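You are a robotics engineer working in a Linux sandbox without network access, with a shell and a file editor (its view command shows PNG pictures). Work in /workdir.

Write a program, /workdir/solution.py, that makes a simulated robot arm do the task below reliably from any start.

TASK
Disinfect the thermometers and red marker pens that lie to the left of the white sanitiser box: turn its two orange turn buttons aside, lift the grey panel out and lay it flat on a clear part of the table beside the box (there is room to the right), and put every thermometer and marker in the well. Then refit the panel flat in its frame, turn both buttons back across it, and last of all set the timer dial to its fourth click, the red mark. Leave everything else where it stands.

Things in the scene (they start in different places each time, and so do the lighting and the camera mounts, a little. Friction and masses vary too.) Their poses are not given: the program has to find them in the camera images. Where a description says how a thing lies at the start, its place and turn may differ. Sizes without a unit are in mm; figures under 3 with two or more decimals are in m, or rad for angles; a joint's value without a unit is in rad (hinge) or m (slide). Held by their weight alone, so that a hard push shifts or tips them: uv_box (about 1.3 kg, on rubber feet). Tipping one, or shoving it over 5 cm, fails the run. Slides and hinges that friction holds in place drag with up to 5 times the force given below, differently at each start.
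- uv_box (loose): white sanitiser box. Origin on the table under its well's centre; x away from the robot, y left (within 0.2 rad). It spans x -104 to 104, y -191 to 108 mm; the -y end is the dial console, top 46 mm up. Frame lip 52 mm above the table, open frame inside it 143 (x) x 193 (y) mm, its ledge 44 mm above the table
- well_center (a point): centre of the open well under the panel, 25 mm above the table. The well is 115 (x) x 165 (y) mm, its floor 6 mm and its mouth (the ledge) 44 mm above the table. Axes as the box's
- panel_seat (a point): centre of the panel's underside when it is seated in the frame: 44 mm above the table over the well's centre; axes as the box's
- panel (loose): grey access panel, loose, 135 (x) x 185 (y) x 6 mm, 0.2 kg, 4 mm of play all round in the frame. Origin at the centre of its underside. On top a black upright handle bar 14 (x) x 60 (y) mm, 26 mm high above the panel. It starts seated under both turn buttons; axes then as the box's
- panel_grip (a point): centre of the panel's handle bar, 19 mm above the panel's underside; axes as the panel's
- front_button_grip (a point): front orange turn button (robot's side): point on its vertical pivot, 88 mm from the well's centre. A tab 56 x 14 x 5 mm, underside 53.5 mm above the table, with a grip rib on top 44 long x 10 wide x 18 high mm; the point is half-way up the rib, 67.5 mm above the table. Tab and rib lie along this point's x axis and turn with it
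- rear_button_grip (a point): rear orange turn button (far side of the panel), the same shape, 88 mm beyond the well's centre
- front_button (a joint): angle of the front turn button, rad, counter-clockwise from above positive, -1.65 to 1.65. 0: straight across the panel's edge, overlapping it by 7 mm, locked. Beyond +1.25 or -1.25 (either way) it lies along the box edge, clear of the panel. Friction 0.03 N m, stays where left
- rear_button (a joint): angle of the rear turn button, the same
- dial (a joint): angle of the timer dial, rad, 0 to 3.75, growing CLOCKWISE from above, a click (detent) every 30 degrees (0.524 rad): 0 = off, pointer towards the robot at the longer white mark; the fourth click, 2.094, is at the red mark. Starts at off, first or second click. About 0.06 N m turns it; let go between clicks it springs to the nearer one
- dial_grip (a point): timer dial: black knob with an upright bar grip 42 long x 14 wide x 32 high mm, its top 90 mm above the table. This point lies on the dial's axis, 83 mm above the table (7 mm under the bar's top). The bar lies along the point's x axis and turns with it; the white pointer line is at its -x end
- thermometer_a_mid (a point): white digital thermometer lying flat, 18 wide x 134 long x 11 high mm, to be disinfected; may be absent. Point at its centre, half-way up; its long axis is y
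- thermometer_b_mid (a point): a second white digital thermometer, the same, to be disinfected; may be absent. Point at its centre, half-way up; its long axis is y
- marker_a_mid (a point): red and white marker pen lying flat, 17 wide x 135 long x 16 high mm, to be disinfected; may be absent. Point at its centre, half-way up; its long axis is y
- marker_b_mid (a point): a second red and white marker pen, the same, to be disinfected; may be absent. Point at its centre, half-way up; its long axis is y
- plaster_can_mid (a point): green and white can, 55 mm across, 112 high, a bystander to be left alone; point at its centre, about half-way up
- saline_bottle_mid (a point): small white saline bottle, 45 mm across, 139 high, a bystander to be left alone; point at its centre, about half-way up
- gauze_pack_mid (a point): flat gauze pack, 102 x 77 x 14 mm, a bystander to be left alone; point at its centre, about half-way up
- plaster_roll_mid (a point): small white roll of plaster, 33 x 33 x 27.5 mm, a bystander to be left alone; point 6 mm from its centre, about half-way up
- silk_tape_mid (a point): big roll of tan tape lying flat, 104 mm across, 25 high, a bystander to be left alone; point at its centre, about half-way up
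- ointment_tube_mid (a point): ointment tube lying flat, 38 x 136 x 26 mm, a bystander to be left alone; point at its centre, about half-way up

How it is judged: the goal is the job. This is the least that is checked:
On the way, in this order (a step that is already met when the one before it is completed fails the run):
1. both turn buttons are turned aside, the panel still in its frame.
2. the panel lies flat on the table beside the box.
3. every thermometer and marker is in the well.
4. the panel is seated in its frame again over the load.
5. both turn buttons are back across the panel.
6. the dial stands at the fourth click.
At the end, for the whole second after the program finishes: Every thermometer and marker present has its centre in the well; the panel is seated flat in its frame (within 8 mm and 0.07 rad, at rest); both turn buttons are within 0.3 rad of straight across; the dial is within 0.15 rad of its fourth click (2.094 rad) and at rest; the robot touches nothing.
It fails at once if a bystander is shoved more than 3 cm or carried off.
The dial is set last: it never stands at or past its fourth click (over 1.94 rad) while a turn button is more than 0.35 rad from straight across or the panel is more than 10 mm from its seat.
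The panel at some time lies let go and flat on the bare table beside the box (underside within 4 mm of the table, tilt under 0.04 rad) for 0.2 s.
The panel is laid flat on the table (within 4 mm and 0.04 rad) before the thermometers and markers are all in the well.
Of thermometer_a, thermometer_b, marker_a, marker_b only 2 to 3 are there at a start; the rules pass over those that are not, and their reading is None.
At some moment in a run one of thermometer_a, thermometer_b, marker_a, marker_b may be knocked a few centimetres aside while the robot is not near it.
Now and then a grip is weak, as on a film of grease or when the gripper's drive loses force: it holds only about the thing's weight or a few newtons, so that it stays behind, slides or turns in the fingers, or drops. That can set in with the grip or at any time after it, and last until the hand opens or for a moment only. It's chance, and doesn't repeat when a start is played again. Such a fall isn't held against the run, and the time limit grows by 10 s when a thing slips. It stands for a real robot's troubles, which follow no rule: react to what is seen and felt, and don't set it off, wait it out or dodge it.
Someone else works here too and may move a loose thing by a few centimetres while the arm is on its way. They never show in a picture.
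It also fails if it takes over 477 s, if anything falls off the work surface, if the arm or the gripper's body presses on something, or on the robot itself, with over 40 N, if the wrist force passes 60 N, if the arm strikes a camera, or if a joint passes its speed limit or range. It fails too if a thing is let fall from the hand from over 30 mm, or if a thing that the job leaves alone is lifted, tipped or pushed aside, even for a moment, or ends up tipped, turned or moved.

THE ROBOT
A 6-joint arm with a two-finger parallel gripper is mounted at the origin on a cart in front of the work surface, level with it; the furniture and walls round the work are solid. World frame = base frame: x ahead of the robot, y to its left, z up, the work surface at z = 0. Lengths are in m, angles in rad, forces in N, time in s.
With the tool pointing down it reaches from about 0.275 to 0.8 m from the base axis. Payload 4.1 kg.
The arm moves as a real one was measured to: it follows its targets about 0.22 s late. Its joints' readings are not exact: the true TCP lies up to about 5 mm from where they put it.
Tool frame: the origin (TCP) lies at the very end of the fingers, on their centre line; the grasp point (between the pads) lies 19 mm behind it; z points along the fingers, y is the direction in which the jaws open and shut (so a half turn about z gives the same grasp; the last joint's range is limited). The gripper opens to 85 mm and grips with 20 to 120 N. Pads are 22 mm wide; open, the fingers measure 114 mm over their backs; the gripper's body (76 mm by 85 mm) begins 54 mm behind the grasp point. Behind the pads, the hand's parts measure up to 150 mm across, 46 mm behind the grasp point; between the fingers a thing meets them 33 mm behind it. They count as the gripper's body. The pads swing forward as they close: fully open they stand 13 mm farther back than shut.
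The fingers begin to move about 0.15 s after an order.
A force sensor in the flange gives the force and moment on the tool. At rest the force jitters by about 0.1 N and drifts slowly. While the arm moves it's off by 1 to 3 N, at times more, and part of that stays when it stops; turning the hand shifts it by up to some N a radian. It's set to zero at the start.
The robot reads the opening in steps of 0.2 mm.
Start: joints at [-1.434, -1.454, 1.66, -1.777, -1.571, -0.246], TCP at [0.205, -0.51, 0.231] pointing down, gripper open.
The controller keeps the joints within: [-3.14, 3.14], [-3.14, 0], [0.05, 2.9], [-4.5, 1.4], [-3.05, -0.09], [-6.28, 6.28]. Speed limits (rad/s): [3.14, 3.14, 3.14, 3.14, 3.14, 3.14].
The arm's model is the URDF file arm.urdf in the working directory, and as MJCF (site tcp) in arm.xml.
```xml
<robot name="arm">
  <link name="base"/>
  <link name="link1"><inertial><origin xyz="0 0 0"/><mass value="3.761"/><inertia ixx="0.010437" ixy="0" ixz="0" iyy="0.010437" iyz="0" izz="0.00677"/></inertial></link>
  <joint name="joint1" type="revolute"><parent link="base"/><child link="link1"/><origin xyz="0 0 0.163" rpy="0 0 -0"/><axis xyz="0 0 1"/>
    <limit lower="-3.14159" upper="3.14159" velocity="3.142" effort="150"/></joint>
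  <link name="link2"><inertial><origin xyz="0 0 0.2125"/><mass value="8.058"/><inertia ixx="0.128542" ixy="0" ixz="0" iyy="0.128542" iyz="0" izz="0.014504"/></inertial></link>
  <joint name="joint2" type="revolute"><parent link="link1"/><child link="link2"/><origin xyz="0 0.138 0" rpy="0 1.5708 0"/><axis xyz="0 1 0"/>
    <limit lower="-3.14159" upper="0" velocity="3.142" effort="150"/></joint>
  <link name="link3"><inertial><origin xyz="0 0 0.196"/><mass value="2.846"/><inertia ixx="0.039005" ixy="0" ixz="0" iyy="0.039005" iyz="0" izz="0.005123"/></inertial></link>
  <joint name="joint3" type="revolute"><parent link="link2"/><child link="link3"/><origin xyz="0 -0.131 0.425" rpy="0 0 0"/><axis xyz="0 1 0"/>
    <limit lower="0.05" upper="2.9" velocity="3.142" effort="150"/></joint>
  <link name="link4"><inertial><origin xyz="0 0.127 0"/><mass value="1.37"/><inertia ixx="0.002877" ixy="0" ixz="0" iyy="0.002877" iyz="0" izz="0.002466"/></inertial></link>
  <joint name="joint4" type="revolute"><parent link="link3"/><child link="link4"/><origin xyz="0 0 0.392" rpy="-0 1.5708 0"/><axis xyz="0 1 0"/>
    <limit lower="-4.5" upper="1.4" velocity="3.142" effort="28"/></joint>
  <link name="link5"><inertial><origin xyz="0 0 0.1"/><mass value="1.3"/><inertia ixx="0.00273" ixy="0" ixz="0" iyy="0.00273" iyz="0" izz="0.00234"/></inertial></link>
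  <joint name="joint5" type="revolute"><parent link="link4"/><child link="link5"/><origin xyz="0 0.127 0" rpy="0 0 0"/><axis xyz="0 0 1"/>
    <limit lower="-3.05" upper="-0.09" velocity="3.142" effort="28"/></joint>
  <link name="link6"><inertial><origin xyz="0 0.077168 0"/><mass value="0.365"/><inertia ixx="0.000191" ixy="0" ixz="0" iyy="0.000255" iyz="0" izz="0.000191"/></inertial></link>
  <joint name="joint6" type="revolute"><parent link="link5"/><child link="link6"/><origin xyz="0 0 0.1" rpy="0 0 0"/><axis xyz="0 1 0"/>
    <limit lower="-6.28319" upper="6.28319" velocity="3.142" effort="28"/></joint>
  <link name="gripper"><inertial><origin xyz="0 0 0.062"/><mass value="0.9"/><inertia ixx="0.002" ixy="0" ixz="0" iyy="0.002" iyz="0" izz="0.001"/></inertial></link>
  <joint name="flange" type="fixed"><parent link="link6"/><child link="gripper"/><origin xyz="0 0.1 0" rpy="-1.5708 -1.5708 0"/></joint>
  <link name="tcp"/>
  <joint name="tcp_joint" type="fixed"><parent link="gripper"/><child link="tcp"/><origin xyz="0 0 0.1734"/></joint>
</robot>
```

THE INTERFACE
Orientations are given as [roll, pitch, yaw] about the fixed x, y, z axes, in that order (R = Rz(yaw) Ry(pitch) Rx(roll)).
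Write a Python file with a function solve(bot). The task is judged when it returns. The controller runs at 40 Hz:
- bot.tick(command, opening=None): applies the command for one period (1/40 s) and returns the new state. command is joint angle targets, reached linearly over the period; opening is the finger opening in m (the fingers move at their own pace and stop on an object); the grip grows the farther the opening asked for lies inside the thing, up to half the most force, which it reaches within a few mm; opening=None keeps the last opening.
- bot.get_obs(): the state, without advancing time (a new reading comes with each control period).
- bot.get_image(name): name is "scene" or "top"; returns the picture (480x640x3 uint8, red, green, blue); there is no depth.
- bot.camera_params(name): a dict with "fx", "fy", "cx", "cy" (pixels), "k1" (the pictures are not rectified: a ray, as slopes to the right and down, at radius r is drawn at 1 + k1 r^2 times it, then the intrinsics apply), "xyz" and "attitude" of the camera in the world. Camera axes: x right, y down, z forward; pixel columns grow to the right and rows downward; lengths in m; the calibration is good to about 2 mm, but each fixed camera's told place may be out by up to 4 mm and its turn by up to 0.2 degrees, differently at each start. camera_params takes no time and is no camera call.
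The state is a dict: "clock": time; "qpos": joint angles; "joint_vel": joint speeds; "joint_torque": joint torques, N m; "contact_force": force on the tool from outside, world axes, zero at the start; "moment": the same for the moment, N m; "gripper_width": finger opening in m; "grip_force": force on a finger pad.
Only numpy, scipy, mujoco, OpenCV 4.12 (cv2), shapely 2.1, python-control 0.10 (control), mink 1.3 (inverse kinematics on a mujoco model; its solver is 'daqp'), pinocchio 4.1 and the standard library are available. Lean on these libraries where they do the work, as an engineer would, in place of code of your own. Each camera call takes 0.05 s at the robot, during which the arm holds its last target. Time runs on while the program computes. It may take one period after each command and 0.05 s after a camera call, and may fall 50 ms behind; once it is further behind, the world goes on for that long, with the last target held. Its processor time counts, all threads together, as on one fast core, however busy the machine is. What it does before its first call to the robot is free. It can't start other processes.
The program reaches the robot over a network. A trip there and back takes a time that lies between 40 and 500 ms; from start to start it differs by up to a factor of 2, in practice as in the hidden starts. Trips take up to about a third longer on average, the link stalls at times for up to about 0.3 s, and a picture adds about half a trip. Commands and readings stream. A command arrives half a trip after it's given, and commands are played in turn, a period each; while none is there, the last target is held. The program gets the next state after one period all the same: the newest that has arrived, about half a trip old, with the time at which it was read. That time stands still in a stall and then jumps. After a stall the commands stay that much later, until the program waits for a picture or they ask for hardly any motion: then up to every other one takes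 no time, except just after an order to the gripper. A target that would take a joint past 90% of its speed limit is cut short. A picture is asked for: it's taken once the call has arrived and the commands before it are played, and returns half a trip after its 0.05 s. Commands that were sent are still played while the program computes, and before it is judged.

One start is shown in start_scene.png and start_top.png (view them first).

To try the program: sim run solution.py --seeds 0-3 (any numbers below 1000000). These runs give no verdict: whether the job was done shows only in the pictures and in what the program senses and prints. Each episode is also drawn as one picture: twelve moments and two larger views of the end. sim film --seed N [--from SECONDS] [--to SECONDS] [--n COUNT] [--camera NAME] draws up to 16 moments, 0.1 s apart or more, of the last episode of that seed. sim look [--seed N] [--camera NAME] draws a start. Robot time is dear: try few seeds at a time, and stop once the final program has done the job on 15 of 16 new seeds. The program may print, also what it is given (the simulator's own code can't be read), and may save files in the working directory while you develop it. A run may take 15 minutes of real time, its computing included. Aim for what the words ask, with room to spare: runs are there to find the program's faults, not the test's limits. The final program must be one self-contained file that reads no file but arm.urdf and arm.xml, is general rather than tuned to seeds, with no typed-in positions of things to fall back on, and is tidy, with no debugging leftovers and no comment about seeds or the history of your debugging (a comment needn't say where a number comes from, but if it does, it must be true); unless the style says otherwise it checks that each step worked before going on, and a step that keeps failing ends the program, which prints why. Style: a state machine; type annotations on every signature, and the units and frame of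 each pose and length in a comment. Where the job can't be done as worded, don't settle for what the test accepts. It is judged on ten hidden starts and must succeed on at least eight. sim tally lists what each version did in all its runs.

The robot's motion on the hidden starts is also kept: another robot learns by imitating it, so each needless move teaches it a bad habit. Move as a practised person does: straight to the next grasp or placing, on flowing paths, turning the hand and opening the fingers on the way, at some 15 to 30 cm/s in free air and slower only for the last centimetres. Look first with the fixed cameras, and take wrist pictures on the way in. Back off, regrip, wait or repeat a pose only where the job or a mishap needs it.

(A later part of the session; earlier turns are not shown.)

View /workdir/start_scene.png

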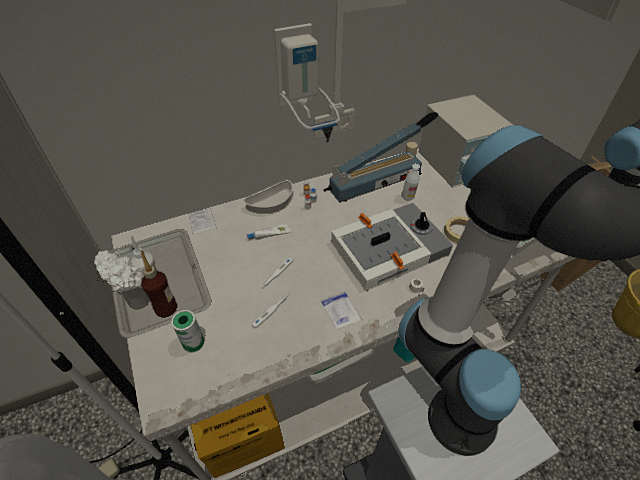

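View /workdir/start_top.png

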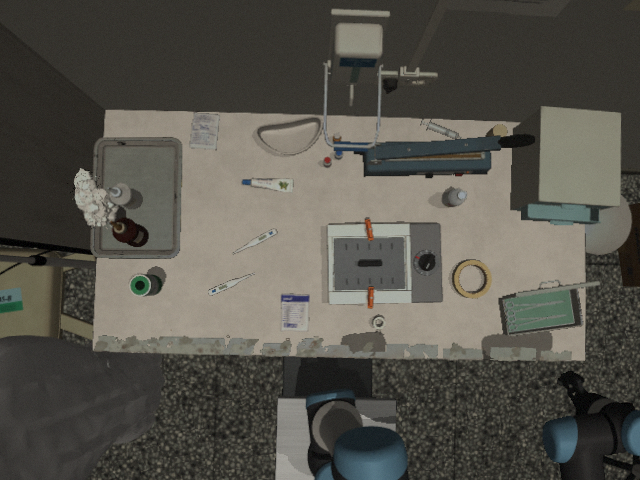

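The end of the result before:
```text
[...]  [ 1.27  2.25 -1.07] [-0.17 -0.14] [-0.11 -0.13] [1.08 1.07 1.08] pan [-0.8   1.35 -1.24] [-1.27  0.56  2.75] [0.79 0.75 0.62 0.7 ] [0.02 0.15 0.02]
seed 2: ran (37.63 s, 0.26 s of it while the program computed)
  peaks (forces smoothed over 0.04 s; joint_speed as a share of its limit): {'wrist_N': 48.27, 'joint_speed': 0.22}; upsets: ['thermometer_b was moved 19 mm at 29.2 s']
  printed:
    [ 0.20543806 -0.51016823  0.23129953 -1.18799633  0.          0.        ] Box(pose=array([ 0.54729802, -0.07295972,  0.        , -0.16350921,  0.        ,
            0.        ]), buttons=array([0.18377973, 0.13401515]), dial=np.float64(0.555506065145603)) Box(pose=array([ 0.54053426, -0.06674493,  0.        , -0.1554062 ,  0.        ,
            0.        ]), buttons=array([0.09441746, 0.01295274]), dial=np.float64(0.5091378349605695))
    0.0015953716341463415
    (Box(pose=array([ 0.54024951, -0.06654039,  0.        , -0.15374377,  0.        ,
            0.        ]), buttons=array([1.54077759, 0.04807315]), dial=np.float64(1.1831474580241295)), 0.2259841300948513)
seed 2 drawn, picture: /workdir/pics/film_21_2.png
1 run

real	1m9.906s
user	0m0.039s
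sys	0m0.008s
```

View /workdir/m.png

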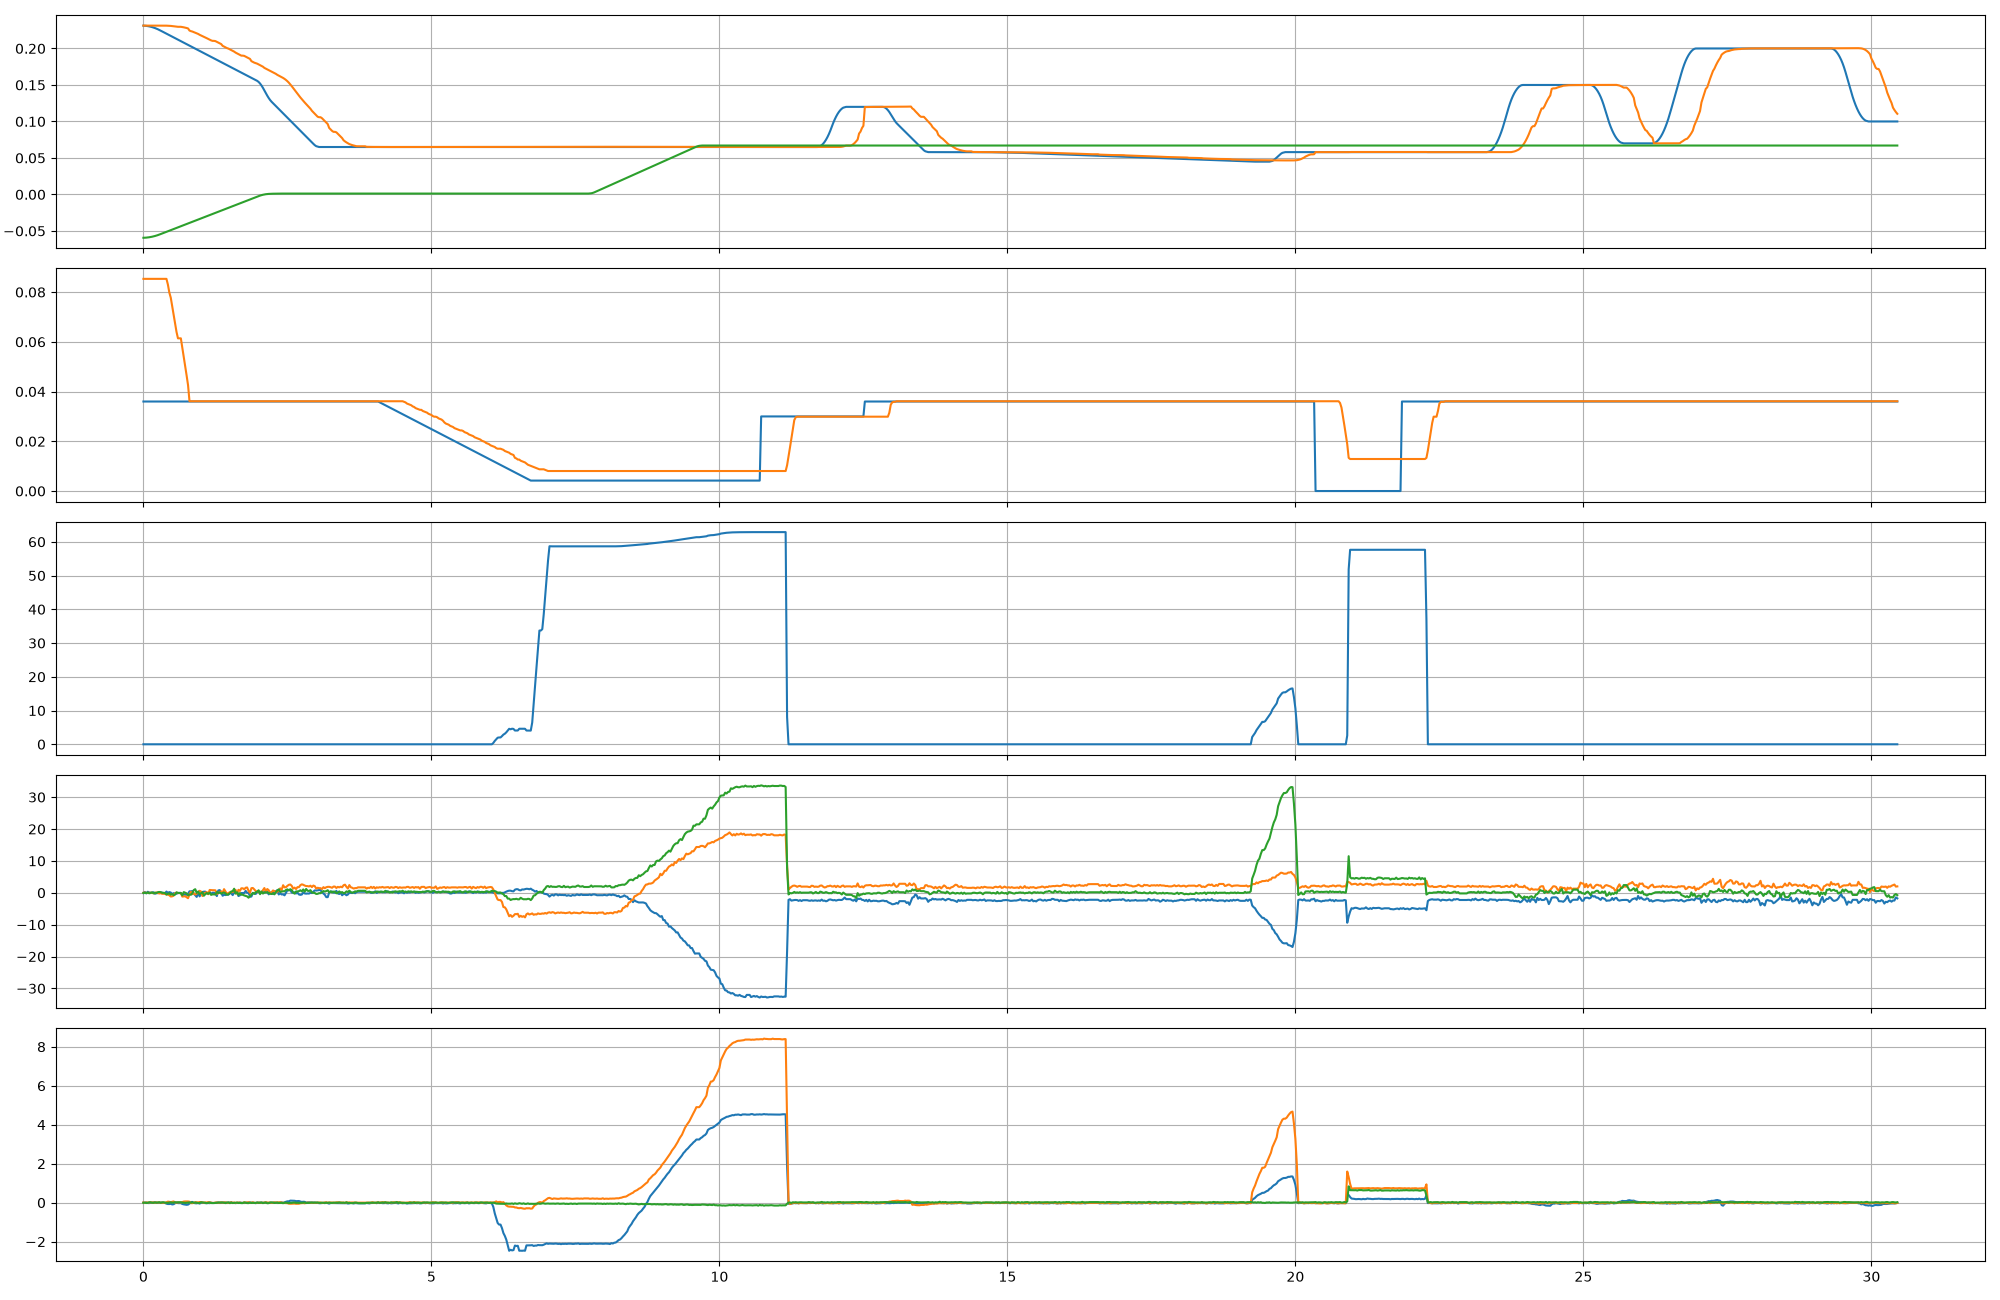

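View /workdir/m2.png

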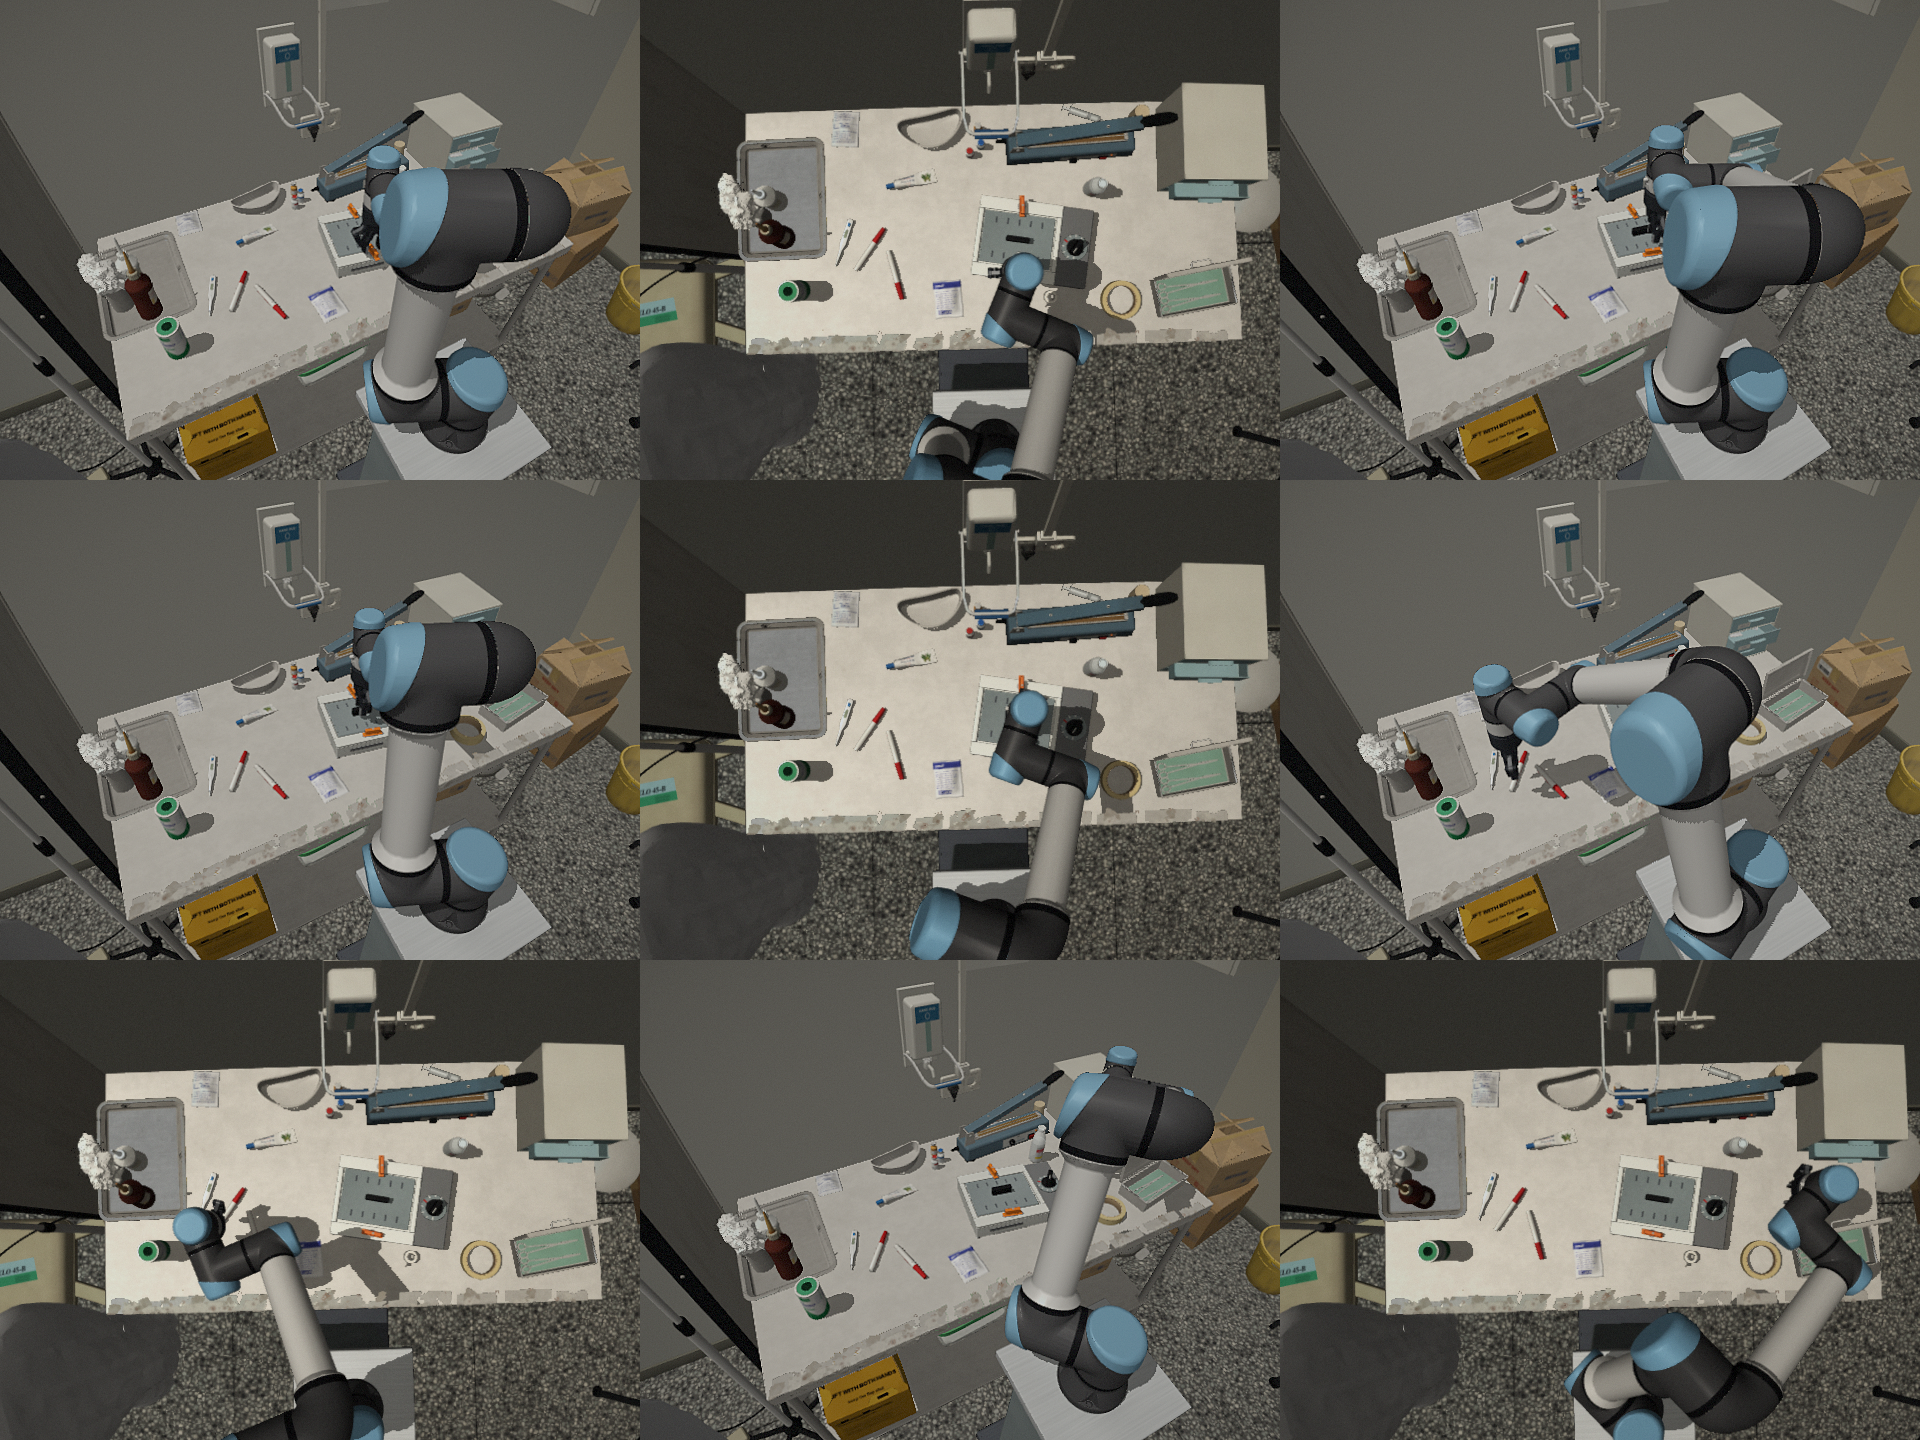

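```bash
cd /workdir; python3 -c "
import pickle,numpy as np,dev,cv2
np.set_printoptions(precision=2,suppress=True,linewidth=200)
L,pics=pickle.load(open('data/exp.pkl','rb'))
def sh(a,b,s):
  for i in range(int(a*40),int(b*40),s):
    r=L[i];print(i,'%.2f yaw %.2f'%(r[0],r[4]),'d',(r[6:9]-r[1:4])*1e3,'z %.1f'%(r[8]*1e3),np.array([r[5]*1e3,r[9]*1e3,r[10]]),r[11:14],r[14:17])
  print()
sh(5.9,7.3,2);sh(7.8,11.5,6);sh(19.1,20.2,3);sh(20.7,21.1,2)
for t in (28.8,29,29.2,29.4): print(L[np.searchsorted(L[:,0],t),6:9]*1e3)
dev.save('m.png',np.hstack([cv2.resize(pics[7][170:350,150:330],None,fx=5,fy=5,interpolation=2),cv2.resize(pics[10][170:350,440:620],None,fx=5,fy=5,interpolation=2)]))
from scipy.optimize import least_squares as ls
c=dev.load(2)['cam']
for n,a,b in (('lever',(352,135),(307,124)),('cabinet top',(544,181),(455,139)),('drawer',(535,198),(450,157))):
  r=ls(lambda p:np.r_[dev.proj(c['top'],p)-a,dev.proj(c['scene'],p)-b],[.7,0,.1]);print(n,r.x*1e3,r.fun)
"
```

View /workdir/m.png

```text
236 7.88 yaw 0.02 d [ 0.  0. -0.] z 65.0 [14.1  20.01  0.  ] [0.02 1.54 0.23] [-0.02 -0.   -0.  ]
238 7.93 yaw 0.02 d [ 0.  0. -0.] z 65.0 [13.5  19.32  0.  ] [0.05 1.46 0.48] [-0.03  0.01  0.01]
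240 7.98 yaw 0.02 d [ 0.  0. -0.] z 65.0 [12.9  18.86  0.  ] [0.29 1.72 0.15] [-0.02  0.   -0.02]
242 8.03 yaw 0.02 d [-0.    0.   -0.01] z 65.0 [12.3  18.17  0.  ] [0.15 1.73 0.63] [-0.04  0.02 -0.02]
244 8.08 yaw 0.02 d [ 0.01 -0.06  0.02] z 65.0 [11.7  17.71  1.  ] [-0.17 -0.    0.54] [-0.55  0.03 -0.02]
246 8.13 yaw 0.02 d [ 0.01 -0.23  0.05] z 65.0 [11.1  17.02  1.94] [-0.18 -2.13  0.04] [-1.04  0.02 -0.05]
248 8.14 yaw 0.02 d [ 0.01 -0.26  0.05] z 65.0 [10.5  17.02  2.02] [-0.17 -2.3   0.08] [-1.12  0.04 -0.06]
250 8.18 yaw 0.02 d [ 0.01 -0.41  0.07] z 65.1 [ 9.9  16.56  2.87] [-0.05 -4.48 -0.43] [-1.56  0.03 -0.06]
252 8.23 yaw 0.02 d [ 0.03 -0.56  0.1 ] z 65.1 [ 9.3  15.87  3.54] [ 0.36 -5.22 -1.03] [-1.9  -0.14 -0.04]
254 8.28 yaw 0.02 d [ 0.05 -0.72  0.12] z 65.1 [ 8.7  15.41  4.59] [ 0.66 -7.37 -1.83] [-2.47 -0.2  -0.05]
256 8.33 yaw 0.02 d [ 0.06 -0.81  0.12] z 65.1 [ 8.1  14.72  4.61] [ 0.5  -7.55 -2.07] [-2.45 -0.21 -0.04]
258 8.45 yaw 0.02 d [ 0.08 -0.86  0.14] z 65.1 [ 7.5  13.34  4.08] [ 0.97 -6.69 -2.  ] [-2.2  -0.25 -0.03]
260 8.50 yaw 0.02 d [ 0.09 -0.86  0.15] z 65.1 [ 6.9  12.65  4.08] [ 1.1  -6.6  -2.06] [-2.21 -0.28 -0.06]
262 8.53 yaw 0.02 d [ 0.09 -0.86  0.14] z 65.1 [ 6.3  12.19  4.6 ] [ 0.76 -7.22 -1.57] [-2.46 -0.27 -0.04]
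264 8.58 yaw 0.02 d [ 0.09 -0.86  0.15] z 65.1 [ 5.7  11.73  4.6 ] [ 1.02 -7.33 -2.05] [-2.46 -0.31 -0.03]
266 8.65 yaw 0.02 d [ 0.1  -0.87  0.15] z 65.2 [ 5.1  11.04  4.08] [ 1.25 -6.74 -2.05] [-2.19 -0.28 -0.06]
268 8.70 yaw 0.02 d [ 0.1  -0.87  0.16] z 65.2 [ 4.5  10.35  4.06] [ 1.09 -6.82 -1.94] [-2.19 -0.28 -0.06]
270 8.75 yaw 0.02 d [ 0.11 -0.86  0.16] z 65.2 [4.2  9.89 6.45] [ 0.94 -6.48 -1.78] [-2.18 -0.3  -0.06]
272 8.80 yaw 0.02 d [ 0.12 -0.85  0.18] z 65.2 [ 4.2   9.43 17.5 ] [ 0.35 -6.75 -0.78] [-2.2  -0.12 -0.06]
274 8.85 yaw 0.02 d [ 0.13 -0.85  0.21] z 65.2 [ 4.2   8.97 28.32] [ 0.11 -6.47  0.05] [-2.17 -0.01 -0.04]
276 8.88 yaw 0.02 d [ 0.13 -0.85  0.22] z 65.2 [ 4.2   8.74 33.71] [ 0.14 -6.62  0.29] [-2.18  0.03 -0.05]
278 8.93 yaw 0.02 d [ 0.12 -0.85  0.23] z 65.2 [ 4.2   8.74 38.51] [-0.25 -6.55  0.83] [-2.16  0.08 -0.04]
280 8.97 yaw 0.02 d [ 0.13 -0.85  0.25] z 65.3 [ 4.2   8.28 49.17] [-0.42 -6.53  1.99] [-2.09  0.18 -0.05]
282 9.03 yaw 0.02 d [ 0.14 -0.85  0.29] z 65.3 [ 4.2   8.05 58.69] [-1.2  -6.12  1.81] [-2.1   0.25 -0.05]
284 9.08 yaw 0.02 d [ 0.13 -0.86  0.29] z 65.3 [ 4.2   8.05 58.66] [-0.62 -6.07  1.86] [-2.1   0.19 -0.05]
286 9.12 yaw 0.02 d [ 0.14 -0.85  0.29] z 65.3 [ 4.2   8.05 58.65] [-0.51 -6.48  1.83] [-2.1   0.21 -0.06]
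288 9.17 yaw 0.02 d [ 0.14 -0.85  0.29] z 65.3 [ 4.2   8.05 58.65] [-0.82 -6.19  2.03] [-2.12  0.19 -0.04]
290 9.22 yaw 0.02 d [ 0.14 -0.85  0.29] z 65.3 [ 4.2   8.05 58.65] [-0.72 -6.17  1.83] [-2.13  0.22 -0.06]

312 9.78 yaw 0.04 d [ 0.13 -0.86  0.29] z 65.3 [ 4.2   8.05 58.66] [-0.55 -6.34  1.87] [-2.1   0.22 -0.05]
318 9.87 yaw 0.14 d [ 0.14 -0.85  0.29] z 65.3 [ 4.2   8.05 58.65] [-0.76 -6.24  2.02] [-2.1   0.2  -0.05]
324 10.08 yaw 0.25 d [ 0.13 -0.86  0.29] z 65.3 [ 4.2   8.05 58.66] [-0.58 -6.3   2.16] [-2.12  0.21 -0.05]
330 10.22 yaw 0.36 d [ 0.14 -0.82  0.29] z 65.3 [ 4.2   8.05 58.69] [-0.94 -5.71  2.37] [-1.92  0.22 -0.03]
336 10.36 yaw 0.46 d [ 0.13 -0.69  0.28] z 65.3 [ 4.2   8.05 58.83] [-1.26 -4.29  3.19] [-1.47  0.35 -0.05]
342 10.54 yaw 0.57 d [ 0.1  -0.45  0.26] z 65.3 [ 4.2   8.05 59.07] [-2.69 -0.94  4.65] [-0.75  0.62 -0.05]
348 10.68 yaw 0.67 d [ 0.06 -0.26  0.25] z 65.2 [ 4.2   8.05 59.28] [-3.17  1.98  6.29] [-0.21  0.93 -0.08]
354 10.85 yaw 0.78 d [-0.02 -0.02  0.23] z 65.2 [ 4.2   8.05 59.59] [-6.11  3.22  8.73] [ 0.52  1.41 -0.08]
360 10.99 yaw 0.89 d [-0.1   0.17  0.21] z 65.2 [ 4.2   8.05 59.87] [-7.31  5.51 10.81] [ 1.09  1.93 -0.1 ]
366 11.14 yaw 0.99 d [-0.21  0.36  0.19] z 65.2 [ 4.2   8.05 60.21] [-10.54   8.46  12.88] [ 1.68  2.54 -0.08]
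372 11.29 yaw 1.10 d [-0.34  0.54  0.16] z 65.2 [ 4.2   8.05 60.58] [-13.24  10.61  16.48] [ 2.24  3.26 -0.1 ]
378 11.45 yaw 1.20 d [-0.49  0.72  0.14] z 65.1 [ 4.2   8.05 60.99] [-16.49  12.06  19.18] [ 2.78  4.06 -0.09]
384 11.59 yaw 1.31 d [-0.64  0.86  0.11] z 65.1 [ 4.2   8.05 61.37] [-19.04  14.36  21.47] [ 3.24  4.9  -0.11]
390 11.68 yaw 1.34 d [-0.73  0.94  0.1 ] z 65.1 [ 4.2   8.05 61.59] [-21.34  14.27  23.23] [ 3.47  5.36 -0.1 ]
396 11.85 yaw 1.34 d [-0.9   1.05  0.07] z 65.1 [ 4.2   8.05 62.  ] [-24.3   15.82  27.09] [ 3.88  6.29 -0.1 ]
402 12.03 yaw 1.34 d [-1.13  1.17  0.03] z 65.0 [ 4.2   8.05 62.51] [-28.69  17.26  30.52] [ 4.29  7.45 -0.15]
408 12.19 yaw 1.34 d [-1.27  1.23  0.03] z 65.0 [ 4.2   8.05 62.77] [-31.61  18.41  32.77] [ 4.46  8.1  -0.13]
414 12.33 yaw 1.34 d [-1.33  1.25  0.02] z 65.0 [ 4.2   8.05 62.85] [-32.03  18.34  33.1 ] [ 4.51  8.31 -0.14]
420 12.46 yaw 1.34 d [-1.34  1.25  0.02] z 65.0 [ 4.2   8.05 62.87] [-32.04  18.21  33.35] [ 4.52  8.37 -0.13]
426 12.57 yaw 1.34 d [-1.35  1.26  0.02] z 65.0 [ 4.2   8.05 62.87] [-32.41  18.36  33.47] [ 4.53  8.39 -0.13]
432 12.77 yaw 1.34 d [-1.35  1.26  0.02] z 65.0 [30.    8.05 62.88] [-32.63  18.37  33.53] [ 4.53  8.4  -0.13]
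438 12.95 yaw 1.34 d [-1.35  1.26  0.02] z 65.0 [30.    8.05 62.88] [-32.51  18.02  33.49] [ 4.52  8.4  -0.15]
444 13.02 yaw 1.34 d [-1.35  1.25  0.03] z 65.0 [30.    8.05 62.88] [-32.68  18.    33.48] [ 4.53  8.38 -0.14]
450 13.24 yaw 1.34 d [-0.06  0.17  0.15] z 65.2 [30.   21.16  0.  ] [-2.47  1.87 -0.17] [-0.05 -0.04 -0.01]
456 13.39 yaw 1.34 d [0.01 0.01 0.02] z 65.0 [30.  29.9  0. ] [-2.31  2.16  0.19] [-0.02 -0.02  0.02]

764 21.58 yaw 1.34 d [-0.   -0.    2.12] z 47.5 [36.   36.11  0.  ] [-2.54  2.16 -0.08] [-0.   -0.    0.03]
767 21.65 yaw 1.34 d [ 0.   -0.    2.14] z 47.3 [36.   36.11  0.  ] [-2.55  1.93  0.14] [-0.03 -0.02  0.03]
770 21.77 yaw 1.34 d [ 0.03 -0.01  2.07] z 47.0 [36.   36.11  2.15] [-4.    2.73  4.46] [0.14 0.53 0.02]
773 21.86 yaw 1.34 d [ 0.07 -0.02  2.01] z 47.0 [36.   36.11  4.2 ] [-5.65  3.23  8.73] [ 0.33  1.1  -0.  ]
776 21.93 yaw 1.34 d [ 0.1  -0.04  1.95] z 46.9 [36.   36.11  6.02] [-7.34  3.42 12.2 ] [0.46 1.62 0.02]
779 21.97 yaw 1.34 d [ 0.12 -0.04  1.93] z 46.9 [36.   36.11  6.83] [-8.39  3.7  13.91] [ 0.54  1.84 -0.02]
782 22.04 yaw 1.34 d [ 0.15 -0.05  1.87] z 46.8 [36.   36.11  8.66] [-9.74  4.17 16.99] [0.71 2.37 0.02]
785 22.13 yaw 1.34 d [ 0.2  -0.06 -0.34] z 46.8 [36.   36.11 10.9 ] [-11.72   4.76  22.04] [0.89 3.01 0.  ]
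788 22.24 yaw 1.34 d [ 0.24 -0.07 -5.72] z 46.7 [36.   36.11 13.55] [-13.8    5.57  27.14] [ 1.1   3.77 -0.01]
791 22.32 yaw 1.34 d [  0.28  -0.09 -10.4 ] z 46.6 [36.   36.11 15.25] [-15.68   6.2   30.6 ] [1.24 4.26 0.01]
794 22.34 yaw 1.34 d [  0.28  -0.09 -11.39] z 46.6 [36.   36.11 15.67] [-15.82   6.03  31.52] [1.29 4.37 0.  ]
797 22.42 yaw 1.34 d [  0.3   -0.09 -11.41] z 46.6 [36.   36.11 16.49] [-16.72   6.53  33.17] [ 1.35  4.65 -0.  ]
800 22.52 yaw 1.34 d [  0.21  -0.05 -11.23] z 46.8 [36.   36.11 10.64] [-12.66   4.79  21.29] [0.92 3.26 0.01]
803 22.62 yaw 1.34 d [  0.     0.03 -10.18] z 47.8 [36.   36.11  0.  ] [-2.14  1.54 -0.37] [-0.01 -0.    0.02]
806 22.69 yaw 1.34 d [-0.02  0.01 -7.51] z 50.5 [36.   36.11  0.  ] [-2.01  1.84 -0.43] [-0.03 -0.03  0.  ]

828 24.23 yaw 1.34 d [-0.  0. -0.] z 58.0 [ 0.   36.11  0.  ] [-2.26  1.97  0.29] [-0.02  0.    0.03]
830 24.24 yaw 1.34 d [-0. -0.  0.] z 58.0 [ 0.   36.11  0.  ] [-2.49  2.23  0.25] [-0.03 -0.03  0.02]
832 24.32 yaw 1.34 d [ 0. -0.  0.] z 58.0 [ 0.   33.58  0.  ] [-2.52  1.96  0.07] [-0.02 -0.02  0.  ]
834 24.37 yaw 1.34 d [-0. -0.  0.] z 58.0 [ 0.   26.45  0.  ] [-2.27  2.07  0.11] [-0.   -0.04  0.03]
836 24.42 yaw 1.34 d [-0.02  0.   -0.  ] z 58.0 [ 0.   18.86  2.6 ] [-9.4   3.44  2.86] [0.42 1.6  0.06]
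838 24.48 yaw 1.34 d [0.   0.05 0.16] z 58.2 [ 0.   12.88 57.64] [-5.93  3.11  4.87] [0.29 0.96 0.64]
840 24.53 yaw 1.34 d [-0.01  0.06  0.17] z 58.2 [ 0.   12.88 57.63] [-4.99  2.7   4.6 ] [0.2  0.73 0.63]
842 24.56 yaw 1.34 d [-0.01  0.06  0.16] z 58.2 [ 0.   12.88 57.63] [-4.7   2.81  4.65] [0.18 0.73 0.64]

[504.9  180.82 150.01]
[496.19 235.98 150.09]
[487.57 290.35 147.34]
[482.38 320.89 121.99]
lever [758.91  -0.27 310.48] [-1.01 -0.45  1.42  0.06]
cabinet top [ 665.55 -467.15  186.62] [ 0.41  0.29 -0.66 -0.  ]
drawer [ 636.35 -454.45  139.34] [-2.28 -1.61  3.61  0.02]
```

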